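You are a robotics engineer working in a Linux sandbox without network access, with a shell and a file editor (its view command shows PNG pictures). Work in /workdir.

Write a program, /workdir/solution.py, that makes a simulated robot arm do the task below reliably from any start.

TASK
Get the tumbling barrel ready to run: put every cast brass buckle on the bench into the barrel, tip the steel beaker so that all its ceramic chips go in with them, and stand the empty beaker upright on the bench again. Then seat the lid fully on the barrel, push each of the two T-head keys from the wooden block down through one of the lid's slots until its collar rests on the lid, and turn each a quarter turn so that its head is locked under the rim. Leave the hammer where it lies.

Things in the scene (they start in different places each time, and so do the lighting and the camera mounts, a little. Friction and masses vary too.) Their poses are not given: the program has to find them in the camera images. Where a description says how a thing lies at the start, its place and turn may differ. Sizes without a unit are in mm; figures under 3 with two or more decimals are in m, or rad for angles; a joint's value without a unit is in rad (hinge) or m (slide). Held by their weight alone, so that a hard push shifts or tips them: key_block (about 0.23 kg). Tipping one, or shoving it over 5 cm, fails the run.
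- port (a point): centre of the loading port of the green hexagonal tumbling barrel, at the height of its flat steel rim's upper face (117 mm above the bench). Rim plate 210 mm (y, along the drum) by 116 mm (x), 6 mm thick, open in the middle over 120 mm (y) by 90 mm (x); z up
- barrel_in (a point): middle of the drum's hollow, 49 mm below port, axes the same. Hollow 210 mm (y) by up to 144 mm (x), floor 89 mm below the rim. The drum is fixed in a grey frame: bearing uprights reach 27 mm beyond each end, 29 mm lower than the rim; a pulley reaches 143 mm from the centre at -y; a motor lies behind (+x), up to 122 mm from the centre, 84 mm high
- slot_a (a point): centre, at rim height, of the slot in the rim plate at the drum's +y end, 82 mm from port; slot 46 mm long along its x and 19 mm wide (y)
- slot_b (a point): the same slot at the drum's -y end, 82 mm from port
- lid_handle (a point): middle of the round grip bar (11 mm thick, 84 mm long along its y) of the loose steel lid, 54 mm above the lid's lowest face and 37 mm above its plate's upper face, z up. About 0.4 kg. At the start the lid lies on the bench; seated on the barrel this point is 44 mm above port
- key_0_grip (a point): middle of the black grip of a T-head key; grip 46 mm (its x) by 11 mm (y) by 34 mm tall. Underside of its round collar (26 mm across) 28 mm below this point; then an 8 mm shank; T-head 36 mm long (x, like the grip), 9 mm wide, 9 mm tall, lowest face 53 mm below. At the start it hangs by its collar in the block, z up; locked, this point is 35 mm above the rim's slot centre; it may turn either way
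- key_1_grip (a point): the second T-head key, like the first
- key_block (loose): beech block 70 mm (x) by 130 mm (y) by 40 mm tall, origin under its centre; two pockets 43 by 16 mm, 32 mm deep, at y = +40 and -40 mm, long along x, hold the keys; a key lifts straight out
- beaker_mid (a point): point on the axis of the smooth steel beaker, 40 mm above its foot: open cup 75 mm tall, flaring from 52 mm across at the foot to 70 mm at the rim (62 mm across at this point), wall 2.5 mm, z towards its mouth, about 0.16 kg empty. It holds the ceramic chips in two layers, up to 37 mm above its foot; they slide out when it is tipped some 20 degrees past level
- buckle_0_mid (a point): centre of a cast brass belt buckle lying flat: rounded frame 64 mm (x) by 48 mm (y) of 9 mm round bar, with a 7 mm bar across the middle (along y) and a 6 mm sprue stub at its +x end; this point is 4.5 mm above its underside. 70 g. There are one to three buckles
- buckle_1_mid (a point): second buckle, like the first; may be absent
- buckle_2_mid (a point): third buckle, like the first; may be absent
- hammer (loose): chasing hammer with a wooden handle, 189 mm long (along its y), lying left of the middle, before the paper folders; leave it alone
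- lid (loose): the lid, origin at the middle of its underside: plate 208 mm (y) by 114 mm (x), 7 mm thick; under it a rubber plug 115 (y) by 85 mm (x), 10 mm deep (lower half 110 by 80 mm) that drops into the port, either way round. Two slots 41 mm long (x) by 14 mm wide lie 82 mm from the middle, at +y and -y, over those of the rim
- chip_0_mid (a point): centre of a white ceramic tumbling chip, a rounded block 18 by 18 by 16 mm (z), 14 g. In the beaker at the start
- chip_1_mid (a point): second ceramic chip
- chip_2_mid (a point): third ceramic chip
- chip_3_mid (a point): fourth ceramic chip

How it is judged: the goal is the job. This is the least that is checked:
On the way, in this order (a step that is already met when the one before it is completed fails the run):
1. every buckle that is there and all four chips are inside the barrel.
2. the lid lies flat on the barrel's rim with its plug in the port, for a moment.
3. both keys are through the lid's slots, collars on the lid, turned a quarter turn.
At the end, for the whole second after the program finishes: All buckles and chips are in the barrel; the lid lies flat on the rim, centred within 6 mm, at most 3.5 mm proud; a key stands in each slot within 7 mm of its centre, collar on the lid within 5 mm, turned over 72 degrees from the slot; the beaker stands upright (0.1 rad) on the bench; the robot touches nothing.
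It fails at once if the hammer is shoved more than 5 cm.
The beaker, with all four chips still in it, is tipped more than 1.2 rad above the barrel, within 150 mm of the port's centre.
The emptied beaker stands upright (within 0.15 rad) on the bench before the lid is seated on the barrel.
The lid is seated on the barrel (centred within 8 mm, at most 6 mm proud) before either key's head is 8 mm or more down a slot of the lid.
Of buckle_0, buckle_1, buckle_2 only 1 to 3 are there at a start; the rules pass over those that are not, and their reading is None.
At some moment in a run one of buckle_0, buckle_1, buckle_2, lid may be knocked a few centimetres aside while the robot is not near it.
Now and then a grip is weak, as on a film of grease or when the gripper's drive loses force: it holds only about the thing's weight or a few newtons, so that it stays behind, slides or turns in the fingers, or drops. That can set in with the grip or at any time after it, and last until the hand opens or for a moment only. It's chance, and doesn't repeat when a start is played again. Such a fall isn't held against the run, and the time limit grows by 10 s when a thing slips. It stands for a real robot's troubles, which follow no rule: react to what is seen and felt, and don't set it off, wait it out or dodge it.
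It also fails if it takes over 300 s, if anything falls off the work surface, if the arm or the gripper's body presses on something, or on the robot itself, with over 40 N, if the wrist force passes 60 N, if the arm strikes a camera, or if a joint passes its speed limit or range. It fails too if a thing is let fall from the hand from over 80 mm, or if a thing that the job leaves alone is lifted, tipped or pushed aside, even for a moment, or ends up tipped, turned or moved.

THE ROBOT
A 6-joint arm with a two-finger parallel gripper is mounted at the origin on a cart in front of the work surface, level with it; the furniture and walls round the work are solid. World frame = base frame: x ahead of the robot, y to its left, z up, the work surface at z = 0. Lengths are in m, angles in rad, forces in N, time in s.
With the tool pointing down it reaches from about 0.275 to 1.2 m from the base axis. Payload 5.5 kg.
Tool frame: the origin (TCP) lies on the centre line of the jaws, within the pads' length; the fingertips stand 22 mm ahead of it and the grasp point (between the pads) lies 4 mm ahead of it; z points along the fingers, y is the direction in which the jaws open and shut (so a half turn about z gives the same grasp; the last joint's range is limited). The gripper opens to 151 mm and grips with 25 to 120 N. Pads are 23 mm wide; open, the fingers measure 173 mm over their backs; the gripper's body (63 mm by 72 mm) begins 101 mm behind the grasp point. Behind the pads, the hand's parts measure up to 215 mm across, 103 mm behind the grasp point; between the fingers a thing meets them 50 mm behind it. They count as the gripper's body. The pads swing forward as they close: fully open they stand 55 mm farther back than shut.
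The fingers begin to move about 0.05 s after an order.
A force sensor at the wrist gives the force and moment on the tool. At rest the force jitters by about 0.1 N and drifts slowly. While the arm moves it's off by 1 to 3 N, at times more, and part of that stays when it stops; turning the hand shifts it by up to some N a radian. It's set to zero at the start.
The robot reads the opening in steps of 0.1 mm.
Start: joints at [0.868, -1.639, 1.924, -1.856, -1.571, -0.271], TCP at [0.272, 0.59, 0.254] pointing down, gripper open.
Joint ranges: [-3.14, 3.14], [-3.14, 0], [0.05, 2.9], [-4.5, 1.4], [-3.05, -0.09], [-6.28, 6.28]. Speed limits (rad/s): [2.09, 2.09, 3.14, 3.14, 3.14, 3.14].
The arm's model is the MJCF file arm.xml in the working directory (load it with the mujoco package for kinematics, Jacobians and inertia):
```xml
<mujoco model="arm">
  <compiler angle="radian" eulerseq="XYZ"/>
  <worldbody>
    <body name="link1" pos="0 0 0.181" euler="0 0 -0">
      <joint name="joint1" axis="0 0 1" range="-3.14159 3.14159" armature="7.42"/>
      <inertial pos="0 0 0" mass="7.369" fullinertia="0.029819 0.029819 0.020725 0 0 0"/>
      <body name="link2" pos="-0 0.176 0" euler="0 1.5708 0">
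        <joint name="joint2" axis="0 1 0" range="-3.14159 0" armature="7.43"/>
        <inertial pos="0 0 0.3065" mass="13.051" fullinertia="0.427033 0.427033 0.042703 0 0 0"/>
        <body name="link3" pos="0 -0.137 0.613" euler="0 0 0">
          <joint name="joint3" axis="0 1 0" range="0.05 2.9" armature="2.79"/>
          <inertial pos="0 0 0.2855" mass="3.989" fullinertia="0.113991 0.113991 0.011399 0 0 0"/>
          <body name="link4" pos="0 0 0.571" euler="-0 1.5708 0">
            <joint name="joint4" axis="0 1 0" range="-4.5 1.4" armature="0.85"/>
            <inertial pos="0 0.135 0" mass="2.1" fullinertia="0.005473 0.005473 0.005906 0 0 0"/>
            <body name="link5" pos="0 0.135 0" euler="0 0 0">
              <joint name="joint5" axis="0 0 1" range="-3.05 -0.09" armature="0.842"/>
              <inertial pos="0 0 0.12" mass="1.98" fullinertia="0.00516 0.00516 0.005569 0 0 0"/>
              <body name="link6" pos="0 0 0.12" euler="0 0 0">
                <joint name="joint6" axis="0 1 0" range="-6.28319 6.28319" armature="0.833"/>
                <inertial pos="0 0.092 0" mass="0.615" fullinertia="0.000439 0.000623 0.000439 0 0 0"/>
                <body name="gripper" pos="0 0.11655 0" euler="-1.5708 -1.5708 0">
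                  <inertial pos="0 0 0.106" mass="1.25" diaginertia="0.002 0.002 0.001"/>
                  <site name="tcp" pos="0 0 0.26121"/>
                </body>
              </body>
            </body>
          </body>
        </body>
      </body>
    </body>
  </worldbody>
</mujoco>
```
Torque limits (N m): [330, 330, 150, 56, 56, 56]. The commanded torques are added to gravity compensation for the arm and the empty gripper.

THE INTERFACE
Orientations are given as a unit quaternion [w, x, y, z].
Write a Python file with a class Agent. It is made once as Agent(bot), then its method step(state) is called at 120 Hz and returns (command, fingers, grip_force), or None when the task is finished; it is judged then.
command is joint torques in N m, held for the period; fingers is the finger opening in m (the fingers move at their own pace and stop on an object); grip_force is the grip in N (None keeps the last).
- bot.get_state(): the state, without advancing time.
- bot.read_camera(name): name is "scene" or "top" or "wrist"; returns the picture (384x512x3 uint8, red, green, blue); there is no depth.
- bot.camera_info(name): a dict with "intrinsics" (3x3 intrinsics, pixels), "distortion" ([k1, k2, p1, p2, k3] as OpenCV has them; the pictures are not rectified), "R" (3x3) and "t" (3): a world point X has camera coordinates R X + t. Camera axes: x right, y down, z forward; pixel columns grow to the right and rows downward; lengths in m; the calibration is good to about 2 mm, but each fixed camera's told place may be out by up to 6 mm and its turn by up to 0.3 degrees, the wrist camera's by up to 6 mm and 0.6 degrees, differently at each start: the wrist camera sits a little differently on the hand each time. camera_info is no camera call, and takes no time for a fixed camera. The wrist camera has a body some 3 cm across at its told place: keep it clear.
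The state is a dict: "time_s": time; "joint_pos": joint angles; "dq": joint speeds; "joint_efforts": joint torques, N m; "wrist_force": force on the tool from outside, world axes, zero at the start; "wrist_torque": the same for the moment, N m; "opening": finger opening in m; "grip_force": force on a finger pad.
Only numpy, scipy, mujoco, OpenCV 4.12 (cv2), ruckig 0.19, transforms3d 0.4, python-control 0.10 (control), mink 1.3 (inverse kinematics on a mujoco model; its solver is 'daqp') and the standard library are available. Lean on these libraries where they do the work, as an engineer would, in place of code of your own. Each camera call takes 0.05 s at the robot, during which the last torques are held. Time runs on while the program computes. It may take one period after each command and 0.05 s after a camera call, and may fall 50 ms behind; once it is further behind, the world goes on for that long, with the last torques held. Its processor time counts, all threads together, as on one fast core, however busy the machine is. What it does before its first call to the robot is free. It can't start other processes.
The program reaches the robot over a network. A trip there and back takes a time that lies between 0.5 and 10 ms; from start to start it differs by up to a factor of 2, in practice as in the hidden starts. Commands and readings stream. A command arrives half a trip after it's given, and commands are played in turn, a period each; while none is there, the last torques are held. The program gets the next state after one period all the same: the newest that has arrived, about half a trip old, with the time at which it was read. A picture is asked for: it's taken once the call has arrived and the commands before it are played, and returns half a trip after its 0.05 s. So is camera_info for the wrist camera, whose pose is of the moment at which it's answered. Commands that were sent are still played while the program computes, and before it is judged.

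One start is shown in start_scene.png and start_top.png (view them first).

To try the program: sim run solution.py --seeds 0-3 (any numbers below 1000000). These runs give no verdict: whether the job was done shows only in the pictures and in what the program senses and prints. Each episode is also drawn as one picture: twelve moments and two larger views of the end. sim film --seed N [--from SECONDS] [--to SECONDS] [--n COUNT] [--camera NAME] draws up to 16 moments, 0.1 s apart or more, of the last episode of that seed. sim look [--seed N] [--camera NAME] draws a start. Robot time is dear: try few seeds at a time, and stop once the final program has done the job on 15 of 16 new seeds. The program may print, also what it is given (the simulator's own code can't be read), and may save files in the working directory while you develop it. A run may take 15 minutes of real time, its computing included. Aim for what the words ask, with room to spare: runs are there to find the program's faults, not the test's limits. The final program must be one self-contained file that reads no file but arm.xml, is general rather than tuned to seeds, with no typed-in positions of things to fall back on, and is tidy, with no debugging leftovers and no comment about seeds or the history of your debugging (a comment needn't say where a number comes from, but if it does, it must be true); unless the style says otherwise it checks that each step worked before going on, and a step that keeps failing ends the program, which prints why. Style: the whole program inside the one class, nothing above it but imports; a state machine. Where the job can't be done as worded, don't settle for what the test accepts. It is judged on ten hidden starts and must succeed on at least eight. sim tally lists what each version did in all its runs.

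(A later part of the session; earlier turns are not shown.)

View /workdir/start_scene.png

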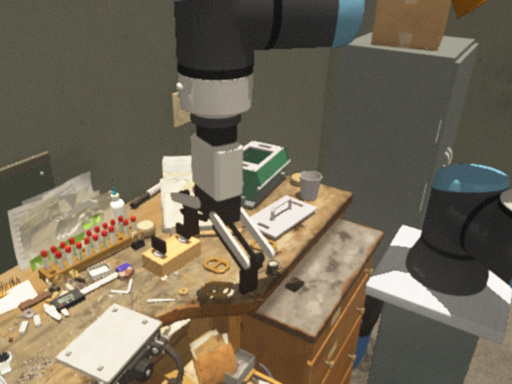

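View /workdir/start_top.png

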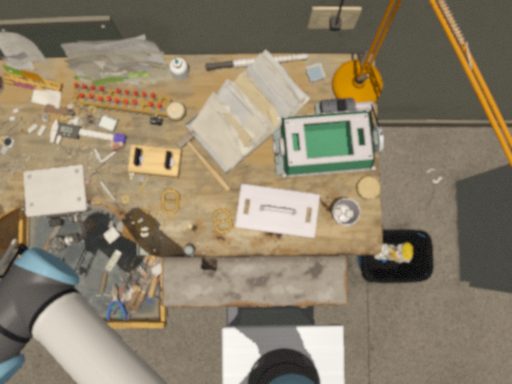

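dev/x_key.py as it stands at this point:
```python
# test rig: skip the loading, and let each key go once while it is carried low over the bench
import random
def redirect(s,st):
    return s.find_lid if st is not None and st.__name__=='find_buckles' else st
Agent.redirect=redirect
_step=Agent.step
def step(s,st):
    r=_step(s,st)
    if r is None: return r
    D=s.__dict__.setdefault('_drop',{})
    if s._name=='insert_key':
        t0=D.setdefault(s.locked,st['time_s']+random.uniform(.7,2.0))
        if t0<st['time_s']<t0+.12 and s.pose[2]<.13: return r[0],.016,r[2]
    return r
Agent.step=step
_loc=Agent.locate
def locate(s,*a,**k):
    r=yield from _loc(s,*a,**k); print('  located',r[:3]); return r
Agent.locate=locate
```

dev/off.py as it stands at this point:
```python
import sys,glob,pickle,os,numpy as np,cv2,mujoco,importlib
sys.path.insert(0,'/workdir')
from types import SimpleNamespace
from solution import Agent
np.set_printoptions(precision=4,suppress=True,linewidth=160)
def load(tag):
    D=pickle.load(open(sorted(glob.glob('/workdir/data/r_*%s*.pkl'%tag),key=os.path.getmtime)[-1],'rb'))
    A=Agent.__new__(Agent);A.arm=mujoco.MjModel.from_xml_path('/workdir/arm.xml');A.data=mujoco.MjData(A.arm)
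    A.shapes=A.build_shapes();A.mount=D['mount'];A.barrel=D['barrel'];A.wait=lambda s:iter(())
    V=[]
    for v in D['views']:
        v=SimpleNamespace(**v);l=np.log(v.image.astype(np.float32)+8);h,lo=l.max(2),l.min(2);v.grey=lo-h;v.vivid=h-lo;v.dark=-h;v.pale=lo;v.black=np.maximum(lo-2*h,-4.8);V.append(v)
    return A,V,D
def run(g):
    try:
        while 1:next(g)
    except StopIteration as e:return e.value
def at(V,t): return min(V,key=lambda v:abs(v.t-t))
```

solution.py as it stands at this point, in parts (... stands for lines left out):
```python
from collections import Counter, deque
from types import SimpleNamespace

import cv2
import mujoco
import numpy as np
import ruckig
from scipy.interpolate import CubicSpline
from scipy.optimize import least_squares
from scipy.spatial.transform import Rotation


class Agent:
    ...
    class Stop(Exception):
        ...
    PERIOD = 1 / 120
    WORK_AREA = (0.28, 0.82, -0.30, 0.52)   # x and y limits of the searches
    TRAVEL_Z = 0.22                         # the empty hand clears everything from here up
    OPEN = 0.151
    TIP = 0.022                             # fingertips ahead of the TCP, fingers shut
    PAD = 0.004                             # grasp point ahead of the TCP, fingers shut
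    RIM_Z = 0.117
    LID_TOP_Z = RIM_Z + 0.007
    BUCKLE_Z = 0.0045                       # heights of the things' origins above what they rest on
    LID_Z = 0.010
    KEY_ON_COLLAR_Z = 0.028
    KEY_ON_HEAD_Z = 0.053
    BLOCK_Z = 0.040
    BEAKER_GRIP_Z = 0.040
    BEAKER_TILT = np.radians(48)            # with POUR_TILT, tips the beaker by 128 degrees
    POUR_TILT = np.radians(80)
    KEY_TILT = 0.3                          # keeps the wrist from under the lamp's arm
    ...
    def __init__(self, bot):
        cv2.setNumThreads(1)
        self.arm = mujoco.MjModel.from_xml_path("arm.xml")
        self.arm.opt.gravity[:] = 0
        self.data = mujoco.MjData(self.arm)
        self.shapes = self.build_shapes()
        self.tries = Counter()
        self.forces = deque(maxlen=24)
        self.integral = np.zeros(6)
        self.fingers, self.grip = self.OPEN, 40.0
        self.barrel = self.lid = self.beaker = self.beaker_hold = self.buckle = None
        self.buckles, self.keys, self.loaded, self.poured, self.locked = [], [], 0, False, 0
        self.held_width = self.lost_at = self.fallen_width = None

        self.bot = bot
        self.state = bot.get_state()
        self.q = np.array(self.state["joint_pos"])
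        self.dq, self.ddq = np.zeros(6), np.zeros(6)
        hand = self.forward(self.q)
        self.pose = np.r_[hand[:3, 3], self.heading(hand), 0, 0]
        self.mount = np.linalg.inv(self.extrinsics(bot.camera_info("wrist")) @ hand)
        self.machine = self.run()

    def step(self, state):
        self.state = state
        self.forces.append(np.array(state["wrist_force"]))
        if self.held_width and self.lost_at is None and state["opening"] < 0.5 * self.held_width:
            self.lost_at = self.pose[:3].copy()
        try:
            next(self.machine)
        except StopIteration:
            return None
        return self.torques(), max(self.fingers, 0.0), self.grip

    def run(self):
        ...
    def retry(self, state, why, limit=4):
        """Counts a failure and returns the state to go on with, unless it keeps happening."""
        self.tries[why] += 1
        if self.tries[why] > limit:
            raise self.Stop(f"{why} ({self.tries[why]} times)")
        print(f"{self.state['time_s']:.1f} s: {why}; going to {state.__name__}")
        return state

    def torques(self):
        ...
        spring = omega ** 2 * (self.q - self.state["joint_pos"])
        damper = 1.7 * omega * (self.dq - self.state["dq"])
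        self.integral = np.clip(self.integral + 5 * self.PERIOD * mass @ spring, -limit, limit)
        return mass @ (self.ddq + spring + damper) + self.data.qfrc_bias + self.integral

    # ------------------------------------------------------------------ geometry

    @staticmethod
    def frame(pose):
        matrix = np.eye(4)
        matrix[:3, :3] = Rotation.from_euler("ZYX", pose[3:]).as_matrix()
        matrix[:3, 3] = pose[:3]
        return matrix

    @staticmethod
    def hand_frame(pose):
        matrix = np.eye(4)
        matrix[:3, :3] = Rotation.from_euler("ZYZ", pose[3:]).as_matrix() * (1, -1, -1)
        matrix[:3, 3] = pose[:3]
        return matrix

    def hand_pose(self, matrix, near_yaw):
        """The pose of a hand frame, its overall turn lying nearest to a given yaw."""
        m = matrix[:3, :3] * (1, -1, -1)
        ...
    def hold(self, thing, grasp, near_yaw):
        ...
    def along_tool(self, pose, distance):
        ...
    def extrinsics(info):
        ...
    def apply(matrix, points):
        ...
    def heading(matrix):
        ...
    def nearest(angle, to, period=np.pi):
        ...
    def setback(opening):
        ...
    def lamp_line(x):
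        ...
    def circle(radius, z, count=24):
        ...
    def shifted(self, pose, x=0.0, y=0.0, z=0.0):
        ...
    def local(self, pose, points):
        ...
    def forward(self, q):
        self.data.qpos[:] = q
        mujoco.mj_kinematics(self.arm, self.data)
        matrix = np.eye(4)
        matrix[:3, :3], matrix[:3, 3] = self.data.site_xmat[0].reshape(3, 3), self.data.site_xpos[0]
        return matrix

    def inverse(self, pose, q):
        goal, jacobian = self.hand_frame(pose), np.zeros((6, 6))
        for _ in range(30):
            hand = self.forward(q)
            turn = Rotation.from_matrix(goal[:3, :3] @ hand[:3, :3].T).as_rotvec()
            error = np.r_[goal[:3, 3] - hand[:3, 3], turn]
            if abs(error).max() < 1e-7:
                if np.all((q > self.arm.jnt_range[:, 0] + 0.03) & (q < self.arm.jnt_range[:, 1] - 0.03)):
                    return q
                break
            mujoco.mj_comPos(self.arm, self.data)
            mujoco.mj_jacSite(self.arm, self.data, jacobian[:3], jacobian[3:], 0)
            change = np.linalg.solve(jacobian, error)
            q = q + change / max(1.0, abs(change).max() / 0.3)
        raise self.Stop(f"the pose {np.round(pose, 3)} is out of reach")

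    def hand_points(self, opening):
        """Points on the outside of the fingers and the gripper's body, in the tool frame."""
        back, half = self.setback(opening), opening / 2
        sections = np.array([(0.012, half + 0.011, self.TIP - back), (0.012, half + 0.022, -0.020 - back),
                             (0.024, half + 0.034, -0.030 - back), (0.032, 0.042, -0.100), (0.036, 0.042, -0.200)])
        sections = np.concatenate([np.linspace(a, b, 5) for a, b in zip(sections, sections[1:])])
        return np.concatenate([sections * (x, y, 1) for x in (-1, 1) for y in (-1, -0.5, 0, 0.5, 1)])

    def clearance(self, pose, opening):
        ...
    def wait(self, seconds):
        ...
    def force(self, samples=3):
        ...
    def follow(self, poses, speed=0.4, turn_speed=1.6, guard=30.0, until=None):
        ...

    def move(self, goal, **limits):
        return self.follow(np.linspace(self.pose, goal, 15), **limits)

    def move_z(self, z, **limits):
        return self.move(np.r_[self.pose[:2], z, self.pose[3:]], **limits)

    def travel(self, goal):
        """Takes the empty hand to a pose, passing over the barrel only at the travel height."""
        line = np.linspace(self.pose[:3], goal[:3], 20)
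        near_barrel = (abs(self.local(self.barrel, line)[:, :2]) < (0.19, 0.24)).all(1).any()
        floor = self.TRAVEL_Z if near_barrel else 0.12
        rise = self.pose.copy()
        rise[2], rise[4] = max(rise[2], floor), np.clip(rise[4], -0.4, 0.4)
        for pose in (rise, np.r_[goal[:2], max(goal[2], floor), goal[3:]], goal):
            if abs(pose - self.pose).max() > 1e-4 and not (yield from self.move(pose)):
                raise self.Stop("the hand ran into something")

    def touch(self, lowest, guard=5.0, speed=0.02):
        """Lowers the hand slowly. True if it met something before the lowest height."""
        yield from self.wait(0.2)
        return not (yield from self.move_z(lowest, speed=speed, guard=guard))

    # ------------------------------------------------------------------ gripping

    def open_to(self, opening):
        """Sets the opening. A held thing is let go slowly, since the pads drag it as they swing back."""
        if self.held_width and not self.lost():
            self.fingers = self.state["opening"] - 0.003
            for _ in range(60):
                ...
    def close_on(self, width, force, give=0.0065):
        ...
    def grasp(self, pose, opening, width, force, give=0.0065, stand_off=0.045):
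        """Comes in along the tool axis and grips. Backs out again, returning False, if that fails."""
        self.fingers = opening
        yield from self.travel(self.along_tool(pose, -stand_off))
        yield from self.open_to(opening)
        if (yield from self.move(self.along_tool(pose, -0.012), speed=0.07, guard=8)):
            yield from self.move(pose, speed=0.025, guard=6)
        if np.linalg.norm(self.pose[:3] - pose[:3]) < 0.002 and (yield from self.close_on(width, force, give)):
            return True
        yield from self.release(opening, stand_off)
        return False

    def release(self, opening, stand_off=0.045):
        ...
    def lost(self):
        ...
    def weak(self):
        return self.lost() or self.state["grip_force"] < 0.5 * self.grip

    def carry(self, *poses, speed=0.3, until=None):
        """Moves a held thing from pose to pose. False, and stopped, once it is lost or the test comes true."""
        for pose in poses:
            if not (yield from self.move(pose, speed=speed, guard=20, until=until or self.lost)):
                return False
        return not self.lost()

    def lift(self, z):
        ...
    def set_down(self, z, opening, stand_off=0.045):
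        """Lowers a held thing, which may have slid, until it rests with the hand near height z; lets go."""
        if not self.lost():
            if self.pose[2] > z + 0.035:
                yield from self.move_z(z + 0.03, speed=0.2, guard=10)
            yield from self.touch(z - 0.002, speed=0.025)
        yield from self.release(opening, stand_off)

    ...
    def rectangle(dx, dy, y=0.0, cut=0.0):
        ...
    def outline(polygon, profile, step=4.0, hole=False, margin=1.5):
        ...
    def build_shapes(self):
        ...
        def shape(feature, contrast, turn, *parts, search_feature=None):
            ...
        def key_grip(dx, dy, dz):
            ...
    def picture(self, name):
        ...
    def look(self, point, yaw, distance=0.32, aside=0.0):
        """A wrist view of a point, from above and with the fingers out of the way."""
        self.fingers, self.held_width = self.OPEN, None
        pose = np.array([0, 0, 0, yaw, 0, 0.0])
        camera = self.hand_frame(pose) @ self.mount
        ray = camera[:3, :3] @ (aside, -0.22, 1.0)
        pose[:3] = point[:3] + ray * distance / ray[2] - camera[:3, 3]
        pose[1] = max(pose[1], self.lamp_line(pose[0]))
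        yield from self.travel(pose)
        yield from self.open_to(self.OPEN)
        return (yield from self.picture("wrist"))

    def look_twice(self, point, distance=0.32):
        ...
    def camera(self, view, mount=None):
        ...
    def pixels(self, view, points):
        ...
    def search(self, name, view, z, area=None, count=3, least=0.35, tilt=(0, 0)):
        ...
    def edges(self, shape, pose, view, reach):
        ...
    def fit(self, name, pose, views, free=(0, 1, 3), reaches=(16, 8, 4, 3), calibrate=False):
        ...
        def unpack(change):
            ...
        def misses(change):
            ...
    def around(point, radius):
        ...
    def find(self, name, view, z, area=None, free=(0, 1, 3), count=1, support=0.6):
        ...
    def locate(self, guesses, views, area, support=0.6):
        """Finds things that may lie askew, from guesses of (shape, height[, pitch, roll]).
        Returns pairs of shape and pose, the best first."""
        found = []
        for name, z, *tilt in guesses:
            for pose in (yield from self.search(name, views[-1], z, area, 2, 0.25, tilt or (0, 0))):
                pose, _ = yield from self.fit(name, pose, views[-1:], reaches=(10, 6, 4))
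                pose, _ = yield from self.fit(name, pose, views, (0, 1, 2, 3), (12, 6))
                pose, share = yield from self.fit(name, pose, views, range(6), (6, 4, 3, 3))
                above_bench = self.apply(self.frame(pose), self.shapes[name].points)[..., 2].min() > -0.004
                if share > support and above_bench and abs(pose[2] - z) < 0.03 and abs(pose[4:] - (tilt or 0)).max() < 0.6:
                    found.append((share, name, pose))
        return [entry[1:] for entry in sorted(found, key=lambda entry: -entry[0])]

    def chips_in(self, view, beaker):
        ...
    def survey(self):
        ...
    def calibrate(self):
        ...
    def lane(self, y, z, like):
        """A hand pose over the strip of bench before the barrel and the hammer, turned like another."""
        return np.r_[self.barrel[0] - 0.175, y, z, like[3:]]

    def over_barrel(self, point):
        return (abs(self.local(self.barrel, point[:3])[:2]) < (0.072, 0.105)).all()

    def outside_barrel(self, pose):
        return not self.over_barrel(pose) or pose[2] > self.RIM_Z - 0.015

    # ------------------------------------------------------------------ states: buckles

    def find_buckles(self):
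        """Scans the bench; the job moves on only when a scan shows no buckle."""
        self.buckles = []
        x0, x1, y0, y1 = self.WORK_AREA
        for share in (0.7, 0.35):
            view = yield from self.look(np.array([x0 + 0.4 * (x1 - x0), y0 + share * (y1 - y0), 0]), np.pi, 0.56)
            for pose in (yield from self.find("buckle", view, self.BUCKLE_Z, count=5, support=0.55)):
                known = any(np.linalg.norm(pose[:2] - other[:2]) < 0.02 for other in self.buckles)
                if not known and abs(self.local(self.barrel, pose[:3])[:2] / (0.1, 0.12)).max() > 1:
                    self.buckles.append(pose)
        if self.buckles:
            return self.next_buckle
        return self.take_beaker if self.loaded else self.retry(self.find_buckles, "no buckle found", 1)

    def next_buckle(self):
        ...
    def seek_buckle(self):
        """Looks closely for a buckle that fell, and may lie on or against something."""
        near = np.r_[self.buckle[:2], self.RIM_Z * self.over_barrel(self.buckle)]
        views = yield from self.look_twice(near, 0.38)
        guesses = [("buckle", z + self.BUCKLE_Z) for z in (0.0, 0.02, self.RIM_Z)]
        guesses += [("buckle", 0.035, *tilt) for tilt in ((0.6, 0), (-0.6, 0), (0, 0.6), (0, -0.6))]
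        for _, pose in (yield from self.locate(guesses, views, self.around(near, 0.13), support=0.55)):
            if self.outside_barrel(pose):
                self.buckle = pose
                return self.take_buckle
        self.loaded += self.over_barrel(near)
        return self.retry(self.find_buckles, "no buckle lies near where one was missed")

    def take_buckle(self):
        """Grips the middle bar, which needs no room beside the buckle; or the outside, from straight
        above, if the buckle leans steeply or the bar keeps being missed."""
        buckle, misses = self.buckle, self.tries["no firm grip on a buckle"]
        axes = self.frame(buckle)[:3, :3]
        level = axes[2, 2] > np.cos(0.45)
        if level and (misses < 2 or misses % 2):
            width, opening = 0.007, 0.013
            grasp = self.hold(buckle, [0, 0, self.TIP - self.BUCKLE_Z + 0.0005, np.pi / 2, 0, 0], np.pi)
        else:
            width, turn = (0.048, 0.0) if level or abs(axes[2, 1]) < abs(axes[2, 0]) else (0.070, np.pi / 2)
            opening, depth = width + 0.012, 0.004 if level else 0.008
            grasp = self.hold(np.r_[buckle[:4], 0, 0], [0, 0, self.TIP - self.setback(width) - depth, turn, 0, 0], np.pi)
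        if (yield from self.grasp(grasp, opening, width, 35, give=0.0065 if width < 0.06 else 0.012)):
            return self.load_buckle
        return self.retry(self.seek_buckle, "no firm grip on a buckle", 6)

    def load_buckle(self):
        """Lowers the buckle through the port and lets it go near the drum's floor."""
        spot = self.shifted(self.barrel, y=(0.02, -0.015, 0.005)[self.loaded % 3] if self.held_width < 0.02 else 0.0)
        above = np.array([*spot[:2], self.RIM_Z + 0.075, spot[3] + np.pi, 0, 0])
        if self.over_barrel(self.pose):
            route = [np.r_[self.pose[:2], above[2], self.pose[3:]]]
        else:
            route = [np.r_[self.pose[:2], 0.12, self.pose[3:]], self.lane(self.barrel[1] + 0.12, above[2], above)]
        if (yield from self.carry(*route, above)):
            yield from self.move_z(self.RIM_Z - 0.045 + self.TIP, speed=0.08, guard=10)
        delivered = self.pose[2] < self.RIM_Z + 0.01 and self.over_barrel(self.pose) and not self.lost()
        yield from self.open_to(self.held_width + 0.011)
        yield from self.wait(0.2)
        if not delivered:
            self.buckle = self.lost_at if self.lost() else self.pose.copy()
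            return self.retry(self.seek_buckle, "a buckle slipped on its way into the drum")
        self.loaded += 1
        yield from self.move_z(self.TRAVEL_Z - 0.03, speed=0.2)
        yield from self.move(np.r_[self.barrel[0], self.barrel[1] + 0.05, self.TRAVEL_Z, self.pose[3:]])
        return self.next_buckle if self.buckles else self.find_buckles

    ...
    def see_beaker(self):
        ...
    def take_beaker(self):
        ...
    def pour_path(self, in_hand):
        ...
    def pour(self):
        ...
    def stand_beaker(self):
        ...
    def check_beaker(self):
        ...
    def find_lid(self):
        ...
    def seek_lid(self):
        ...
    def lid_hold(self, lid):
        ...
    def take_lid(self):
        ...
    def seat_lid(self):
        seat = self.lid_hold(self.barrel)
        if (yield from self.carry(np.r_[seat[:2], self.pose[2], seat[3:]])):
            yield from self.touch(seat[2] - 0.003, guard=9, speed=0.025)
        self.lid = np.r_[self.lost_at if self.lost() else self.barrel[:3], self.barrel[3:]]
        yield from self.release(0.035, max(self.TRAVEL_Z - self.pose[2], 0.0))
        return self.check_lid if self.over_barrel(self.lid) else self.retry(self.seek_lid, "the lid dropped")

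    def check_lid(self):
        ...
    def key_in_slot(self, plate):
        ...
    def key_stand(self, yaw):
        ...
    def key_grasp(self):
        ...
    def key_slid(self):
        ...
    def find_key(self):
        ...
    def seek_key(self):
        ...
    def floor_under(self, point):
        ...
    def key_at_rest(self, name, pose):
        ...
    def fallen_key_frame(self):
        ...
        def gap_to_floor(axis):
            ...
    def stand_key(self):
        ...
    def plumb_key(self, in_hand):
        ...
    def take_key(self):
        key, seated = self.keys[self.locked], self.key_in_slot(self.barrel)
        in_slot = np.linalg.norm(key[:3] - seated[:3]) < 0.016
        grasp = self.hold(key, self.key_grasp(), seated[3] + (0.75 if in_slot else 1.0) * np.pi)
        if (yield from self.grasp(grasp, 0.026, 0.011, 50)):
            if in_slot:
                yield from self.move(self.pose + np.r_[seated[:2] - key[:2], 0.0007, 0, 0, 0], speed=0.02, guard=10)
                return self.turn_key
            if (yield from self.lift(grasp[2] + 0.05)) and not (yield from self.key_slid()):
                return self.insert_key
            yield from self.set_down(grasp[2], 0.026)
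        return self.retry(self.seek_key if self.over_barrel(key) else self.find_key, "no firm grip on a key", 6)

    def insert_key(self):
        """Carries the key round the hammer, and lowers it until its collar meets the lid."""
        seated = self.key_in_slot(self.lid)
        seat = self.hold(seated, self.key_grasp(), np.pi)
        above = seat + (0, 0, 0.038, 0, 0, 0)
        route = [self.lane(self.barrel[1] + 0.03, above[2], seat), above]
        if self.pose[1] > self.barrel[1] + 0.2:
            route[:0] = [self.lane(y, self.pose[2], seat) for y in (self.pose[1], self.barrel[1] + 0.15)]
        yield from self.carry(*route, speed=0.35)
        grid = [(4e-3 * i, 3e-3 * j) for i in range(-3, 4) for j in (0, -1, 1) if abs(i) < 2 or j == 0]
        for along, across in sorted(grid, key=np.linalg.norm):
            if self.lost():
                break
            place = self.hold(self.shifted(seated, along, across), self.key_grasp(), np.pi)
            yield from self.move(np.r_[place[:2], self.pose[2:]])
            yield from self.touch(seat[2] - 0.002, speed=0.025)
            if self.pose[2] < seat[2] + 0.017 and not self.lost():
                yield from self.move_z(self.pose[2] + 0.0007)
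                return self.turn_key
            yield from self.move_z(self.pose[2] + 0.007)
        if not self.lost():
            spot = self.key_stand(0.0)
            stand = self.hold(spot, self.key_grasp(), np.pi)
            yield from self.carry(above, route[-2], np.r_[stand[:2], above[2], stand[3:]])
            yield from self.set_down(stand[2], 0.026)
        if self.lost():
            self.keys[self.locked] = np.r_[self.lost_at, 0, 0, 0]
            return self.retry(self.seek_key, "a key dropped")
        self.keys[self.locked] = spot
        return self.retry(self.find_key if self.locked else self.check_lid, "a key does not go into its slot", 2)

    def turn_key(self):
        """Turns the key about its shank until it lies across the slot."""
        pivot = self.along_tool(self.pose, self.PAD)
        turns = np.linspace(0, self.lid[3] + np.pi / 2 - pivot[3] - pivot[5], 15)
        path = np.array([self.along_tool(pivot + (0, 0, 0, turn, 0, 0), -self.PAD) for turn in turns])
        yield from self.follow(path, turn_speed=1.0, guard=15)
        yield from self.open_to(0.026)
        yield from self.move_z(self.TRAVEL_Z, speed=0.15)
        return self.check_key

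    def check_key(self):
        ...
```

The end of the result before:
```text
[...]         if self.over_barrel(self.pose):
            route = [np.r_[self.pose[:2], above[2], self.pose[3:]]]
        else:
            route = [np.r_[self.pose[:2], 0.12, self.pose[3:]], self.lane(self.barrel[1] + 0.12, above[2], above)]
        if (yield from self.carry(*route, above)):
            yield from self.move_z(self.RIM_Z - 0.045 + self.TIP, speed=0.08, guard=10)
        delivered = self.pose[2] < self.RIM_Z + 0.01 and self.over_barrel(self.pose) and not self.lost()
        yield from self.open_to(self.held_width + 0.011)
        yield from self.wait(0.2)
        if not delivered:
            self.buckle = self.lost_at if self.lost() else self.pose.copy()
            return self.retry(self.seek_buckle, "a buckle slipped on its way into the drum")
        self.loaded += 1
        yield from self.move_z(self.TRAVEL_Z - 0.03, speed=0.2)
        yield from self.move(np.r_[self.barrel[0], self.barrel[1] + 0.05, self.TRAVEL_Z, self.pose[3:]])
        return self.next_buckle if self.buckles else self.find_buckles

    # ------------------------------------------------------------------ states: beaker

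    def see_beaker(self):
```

```bash
cd /workdir; cp solution.py dev/v2.py; python - <<'E'
exec(open('/workdir/dev/ed.py').read())
R("import cv2\n","import cv2\nimport mink\n")
R("""        self.shapes = self.build_shapes()
""","""        self.solver = self.build_solver()
        self.shapes = self.build_shapes()
""")
B("    def inverse(self, pose, q):","    def hand_points(",'''    def build_solver(self):
        steps = {self.arm.joint(i).name: 0.3 for i in range(self.arm.njnt)}
        return SimpleNamespace(arm=mink.Configuration(self.arm), task=mink.FrameTask("tcp", "site", 1.0, 0.4),
                               limits=[mink.ConfigurationLimit(self.arm, min_distance_from_limits=0.03),
                                       mink.VelocityLimit(self.arm, steps)])

    def inverse(self, pose, q):
        """The joint angles for a hand pose, sought from the angles q."""
        arm, task = self.solver.arm, self.solver.task
        arm.update(q)
        task.set_target(mink.SE3.from_matrix(self.hand_frame(pose)))
        for _ in range(30):
            if abs(task.compute_error(arm)).max() < 1e-6:
                return arm.q
            arm.integrate_inplace(mink.solve_ik(arm, [task], 1.0, "daqp", limits=self.solver.limits), 1.0)
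        raise self.Stop(f"the pose {np.round(pose, 3)} is out of reach")

''')
B("    def travel(self, goal):","    # ------------------------------------------------------------------ gripping",'''    def travel(self, goal, opening):
        """Takes the empty hand to a pose, and sets its opening once it has risen clear."""
        line = np.linspace(self.pose[:3], goal[:3], 20)
        near_barrel = (abs(self.local(self.barrel, line)[:, :2]) < (0.19, 0.24)).all(1).any()
        floor = self.TRAVEL_Z if near_barrel else 0.12
        rise = self.pose.copy()
        rise[2], rise[4] = max(rise[2], floor), np.clip(rise[4], -0.4, 0.4)
        for pose in (rise, np.r_[goal[:2], max(goal[2], floor), goal[3:]], goal):
            if abs(pose - self.pose).max() > 1e-4 and not (yield from self.move(pose)):
                raise self.Stop("the hand ran into something")
            self.fingers, self.held_width = opening, None
        yield from self.open_to(opening)

    def touch(self, lowest, guard=5.0):
        """Lowers the hand slowly until it meets something or reaches the lowest height."""
        yield from self.wait(0.2)
        yield from self.move_z(lowest, speed=0.025, guard=guard)

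''')
s=s.replace(", speed=0.025)\n        yield from self.release(opening",")\n        yield from self.release(opening").replace("guard=9, speed=0.025)","guard=9)").replace("touch(seat[2] - 0.002, speed=0.025)","touch(seat[2] - 0.002)")
R("""        self.fingers = opening
        yield from self.travel(self.along_tool(pose, -stand_off))
        yield from self.open_to(opening)
""","""        yield from self.travel(self.along_tool(pose, -stand_off), opening)
""")
R("""        self.fingers, self.held_width = self.OPEN, None
        pose = np""","""        pose = np""")
R("""        yield from self.travel(pose)
        yield from self.open_to(self.OPEN)
""","""        yield from self.travel(pose, self.OPEN)
""")
R("< 0.5 * self.grip","< 0.7 * self.grip")
R("""until=until or self.lost)):
                return False
""","""until=until or self.lost)):
                if until is None and not self.lost():
                    raise self.Stop("the hand ran into something while carrying")
                return False
""")
R("""                above_bench = self.apply(self.frame(pose), self.shapes[name].points)[..., 2].min() > -0.004
                if share > support and above_bench and abs(pose[2] - z) < 0.03 and abs(pose[4:] - (tilt or 0)).max() < 0.6:
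""","""                above_bench = self.apply(self.frame(pose), self.shapes[name].points)[..., 2].min() > -0.004
                near_guess = abs(pose[2] - z) < 0.03 and abs(pose[4:] - (tilt or 0)).max() < 0.6
                if share > support and above_bench and near_guess:
""")
R("""            grasp = self.hold(np.r_[buckle[:4], 0, 0], [0, 0, self.TIP - self.setback(width) - depth, turn, 0, 0], np.pi)
""","""            height = self.TIP - self.setback(width) - depth
            grasp = self.hold(np.r_[buckle[:4], 0, 0], [0, 0, height, turn, 0, 0], np.pi)
""")
R("""        return self.take_beaker if self.loaded else self.retry(self.find_buckles, "no buckle found", 1)
""","""        if self.loaded < self.buckles_known:
            return self.retry(self.find_buckles, "a buckle is unaccounted for", 1)
        return self.take_beaker
""")
R("""        self.buckles, self.keys, self.loaded, self.poured, self.locked = [], [], 0, False, 0
""","""        self.buckles, self.buckles_known, self.loaded = [], 1, 0
        self.poured, self.keys, self.locked = False, [], 0
""")
R("""            self.buckle = self.lost_at if self.lost() else self.pose.copy()
""","""            self.buckle = self.lost_at if self.lost() else self.pose.copy()
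            self.buckles_known = self.loaded + 1 + len(self.buckles)
""")
R("""    def outside_barrel(self, pose):
        return not self.over_barrel(pose) or pose[2] > self.RIM_Z - 0.015

""","")
R("if self.outside_barrel(pose):","if not self.over_barrel(pose) or pose[2] > self.RIM_Z - 0.015:")
R("self.pose = np.r_[hand[:3, 3], self.heading(hand), 0, 0]","self.pose = np.r_[hand[:3, 3], np.arctan2(hand[1, 0], hand[0, 0]), 0, 0]")
R('''    @staticmethod
    def heading(matrix):
        return np.arctan2(matrix[1, 0], matrix[0, 0])

''','')
R("""                return self.insert_key
""","""                return self.bring_key
""")
B("    def insert_key(self):","    def turn_key(self):",'''    def bring_key(self):
        """Carries the key low and round the hammer to the barrel, watching the grip."""
        seat = self.hold(self.key_in_slot(self.lid), self.key_grasp(), np.pi)
        if self.pose[1] > self.barrel[1] + 0.2:
            route = [self.lane(min(self.pose[1], self.barrel[1] + y), self.pose[2], seat) for y in (0.38, 0.15)]
            if not (yield from self.carry(*route, speed=0.35, until=self.weak)) or (yield from self.key_slid()):
                return self.retry(self.park_key, "a key slipped on its way")
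        beside = self.lane(self.barrel[1] + 0.03, seat[2] + 0.038, seat)
        if not (yield from self.carry(beside, until=self.weak)):
            return self.retry(self.park_key, "a key slipped on its way")
        return self.insert_key

    def park_key(self):
        """Stands the key on the bench, to be gripped afresh; or notes where it was lost."""
        spot = self.key_stand(0.0)
        spot[1] = np.clip(self.pose[1], self.barrel[1] + 0.03, self.barrel[1] + 0.38)
        stand = self.hold(spot, self.key_grasp(), np.pi)
        if not self.lost():
            yield from self.carry(np.r_[stand[:2], self.pose[2], stand[3:]])
        yield from self.set_down(stand[2], 0.026)
        self.keys[self.locked] = np.r_[self.lost_at, 0, 0, 0] if self.lost() else spot
        if self.lost():
            return self.seek_key
        return self.check_lid if self.tries["a key does not go into its slot"] and not self.locked else self.find_key

    def insert_key(self):
        """Lowers the key until its collar meets the lid, feeling round for the slot if its head is stopped."""
        seated = self.key_in_slot(self.lid)
        seat = self.hold(seated, self.key_grasp(), np.pi)
        beside = self.pose.copy()
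        yield from self.carry(np.r_[seat[:2], beside[2:]], speed=0.25)
        grid = [(4e-3 * i, 3e-3 * j) for i in range(-3, 4) for j in (0, -1, 1) if abs(i) < 2 or j == 0]
        for along, across in sorted(grid, key=np.linalg.norm):
            if self.lost():
                return self.retry(self.park_key, "a key slipped on its way")
            place = self.hold(self.shifted(seated, along, across), self.key_grasp(), np.pi)
            yield from self.move(np.r_[place[:2], self.pose[2:]])
            yield from self.touch(seat[2] - 0.002)
            if self.pose[2] < seat[2] + 0.017 and not self.lost():
                yield from self.move_z(self.pose[2] + 0.0007)
                return self.turn_key
            yield from self.move_z(self.pose[2] + 0.007)
        yield from self.carry(np.r_[self.pose[:2], beside[2:]], beside)
        return self.retry(self.park_key, "a key does not go into its slot", 2)

''')
s=s.replace("self.state[","self.sensed[").replace("self.state =","self.sensed =")
W()
E
sed -i 's/s\.state\[/s.sensed[/g' dev/wrap.py; sed -i "s/_name=='insert_key':/_name=='bring_key':/" dev/x_key.py; sed -i 's/A.shapes=A.build_shapes();A.mount/A.solver=A.build_solver();A.shapes=A.build_shapes();A.mount/' dev/off.py; sed -i 's/^lamp=/A.solver=A.build_solver()\nlamp=/' dev/clr.py
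grep -n "speed=0.025\|print(" solution.py; awk 'length>120{print FILENAME": "FNR}' solution.py
python - <<'E'
exec(open('/workdir/dev/off.py').read())
import time
sys.path.insert(0,'/workdir/dev');import v2
A,V,D=load('093201_8683');L=D['log'];A2=v2.Agent.__new__(v2.Agent);A2.arm,A2.data=A.arm,A.data
t=0;e=0;n=0
for i in range(0,len(L)-20,40):
    t0=time.process_time();q=A.inverse(L[i+10,11:17],L[i,23:29]);t+=time.process_time()-t0;n+=1
    e=max(e,abs(q-A2.inverse(L[i+10,11:17],L[i,23:29])).max())
print(t/n*1e3,'ms',e)
A.q=A.inverse([.5,.1,.2,np.pi,0,0],L[3000,23:29]);A.lid=A.barrel;A2.q=A.q;A2.lid=A2.barrel=A.barrel
for y in np.arange(-3,3.2,.75):
    p=[.44,.1,.03,y,.35,0];t0=time.process_time();print(y,round(A.clearance(p,.06),3),round(A2.clearance(p,.06),3),round((time.process_time()-t0)*1e3))
E
```

```text
90:            print("done: barrel loaded, lid seated, both keys locked")
92:            print(f"stopped in {state.__name__}: {reason}")
99:        print(f"{self.sensed['time_s']:.1f} s: {why}; going to {state.__name__}")
300:        yield from self.move_z(lowest, speed=0.025, guard=guard)
334:            yield from self.move(pose, speed=0.025, guard=6)
0.1465338892307637 ms 4.102835950536843e-06
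-3.0 -0.023 -0.023 2
-2.25 0.013 0.013 1
-1.5 0.037 0.037 2
-0.75 0.038 0.038 2
0.0 0.031 0.031 2
0.75 0.041 0.041 2
1.5 0.051 0.051 2
2.25 0.073 0.073 1
3.0 -0.009 -0.009 1
```

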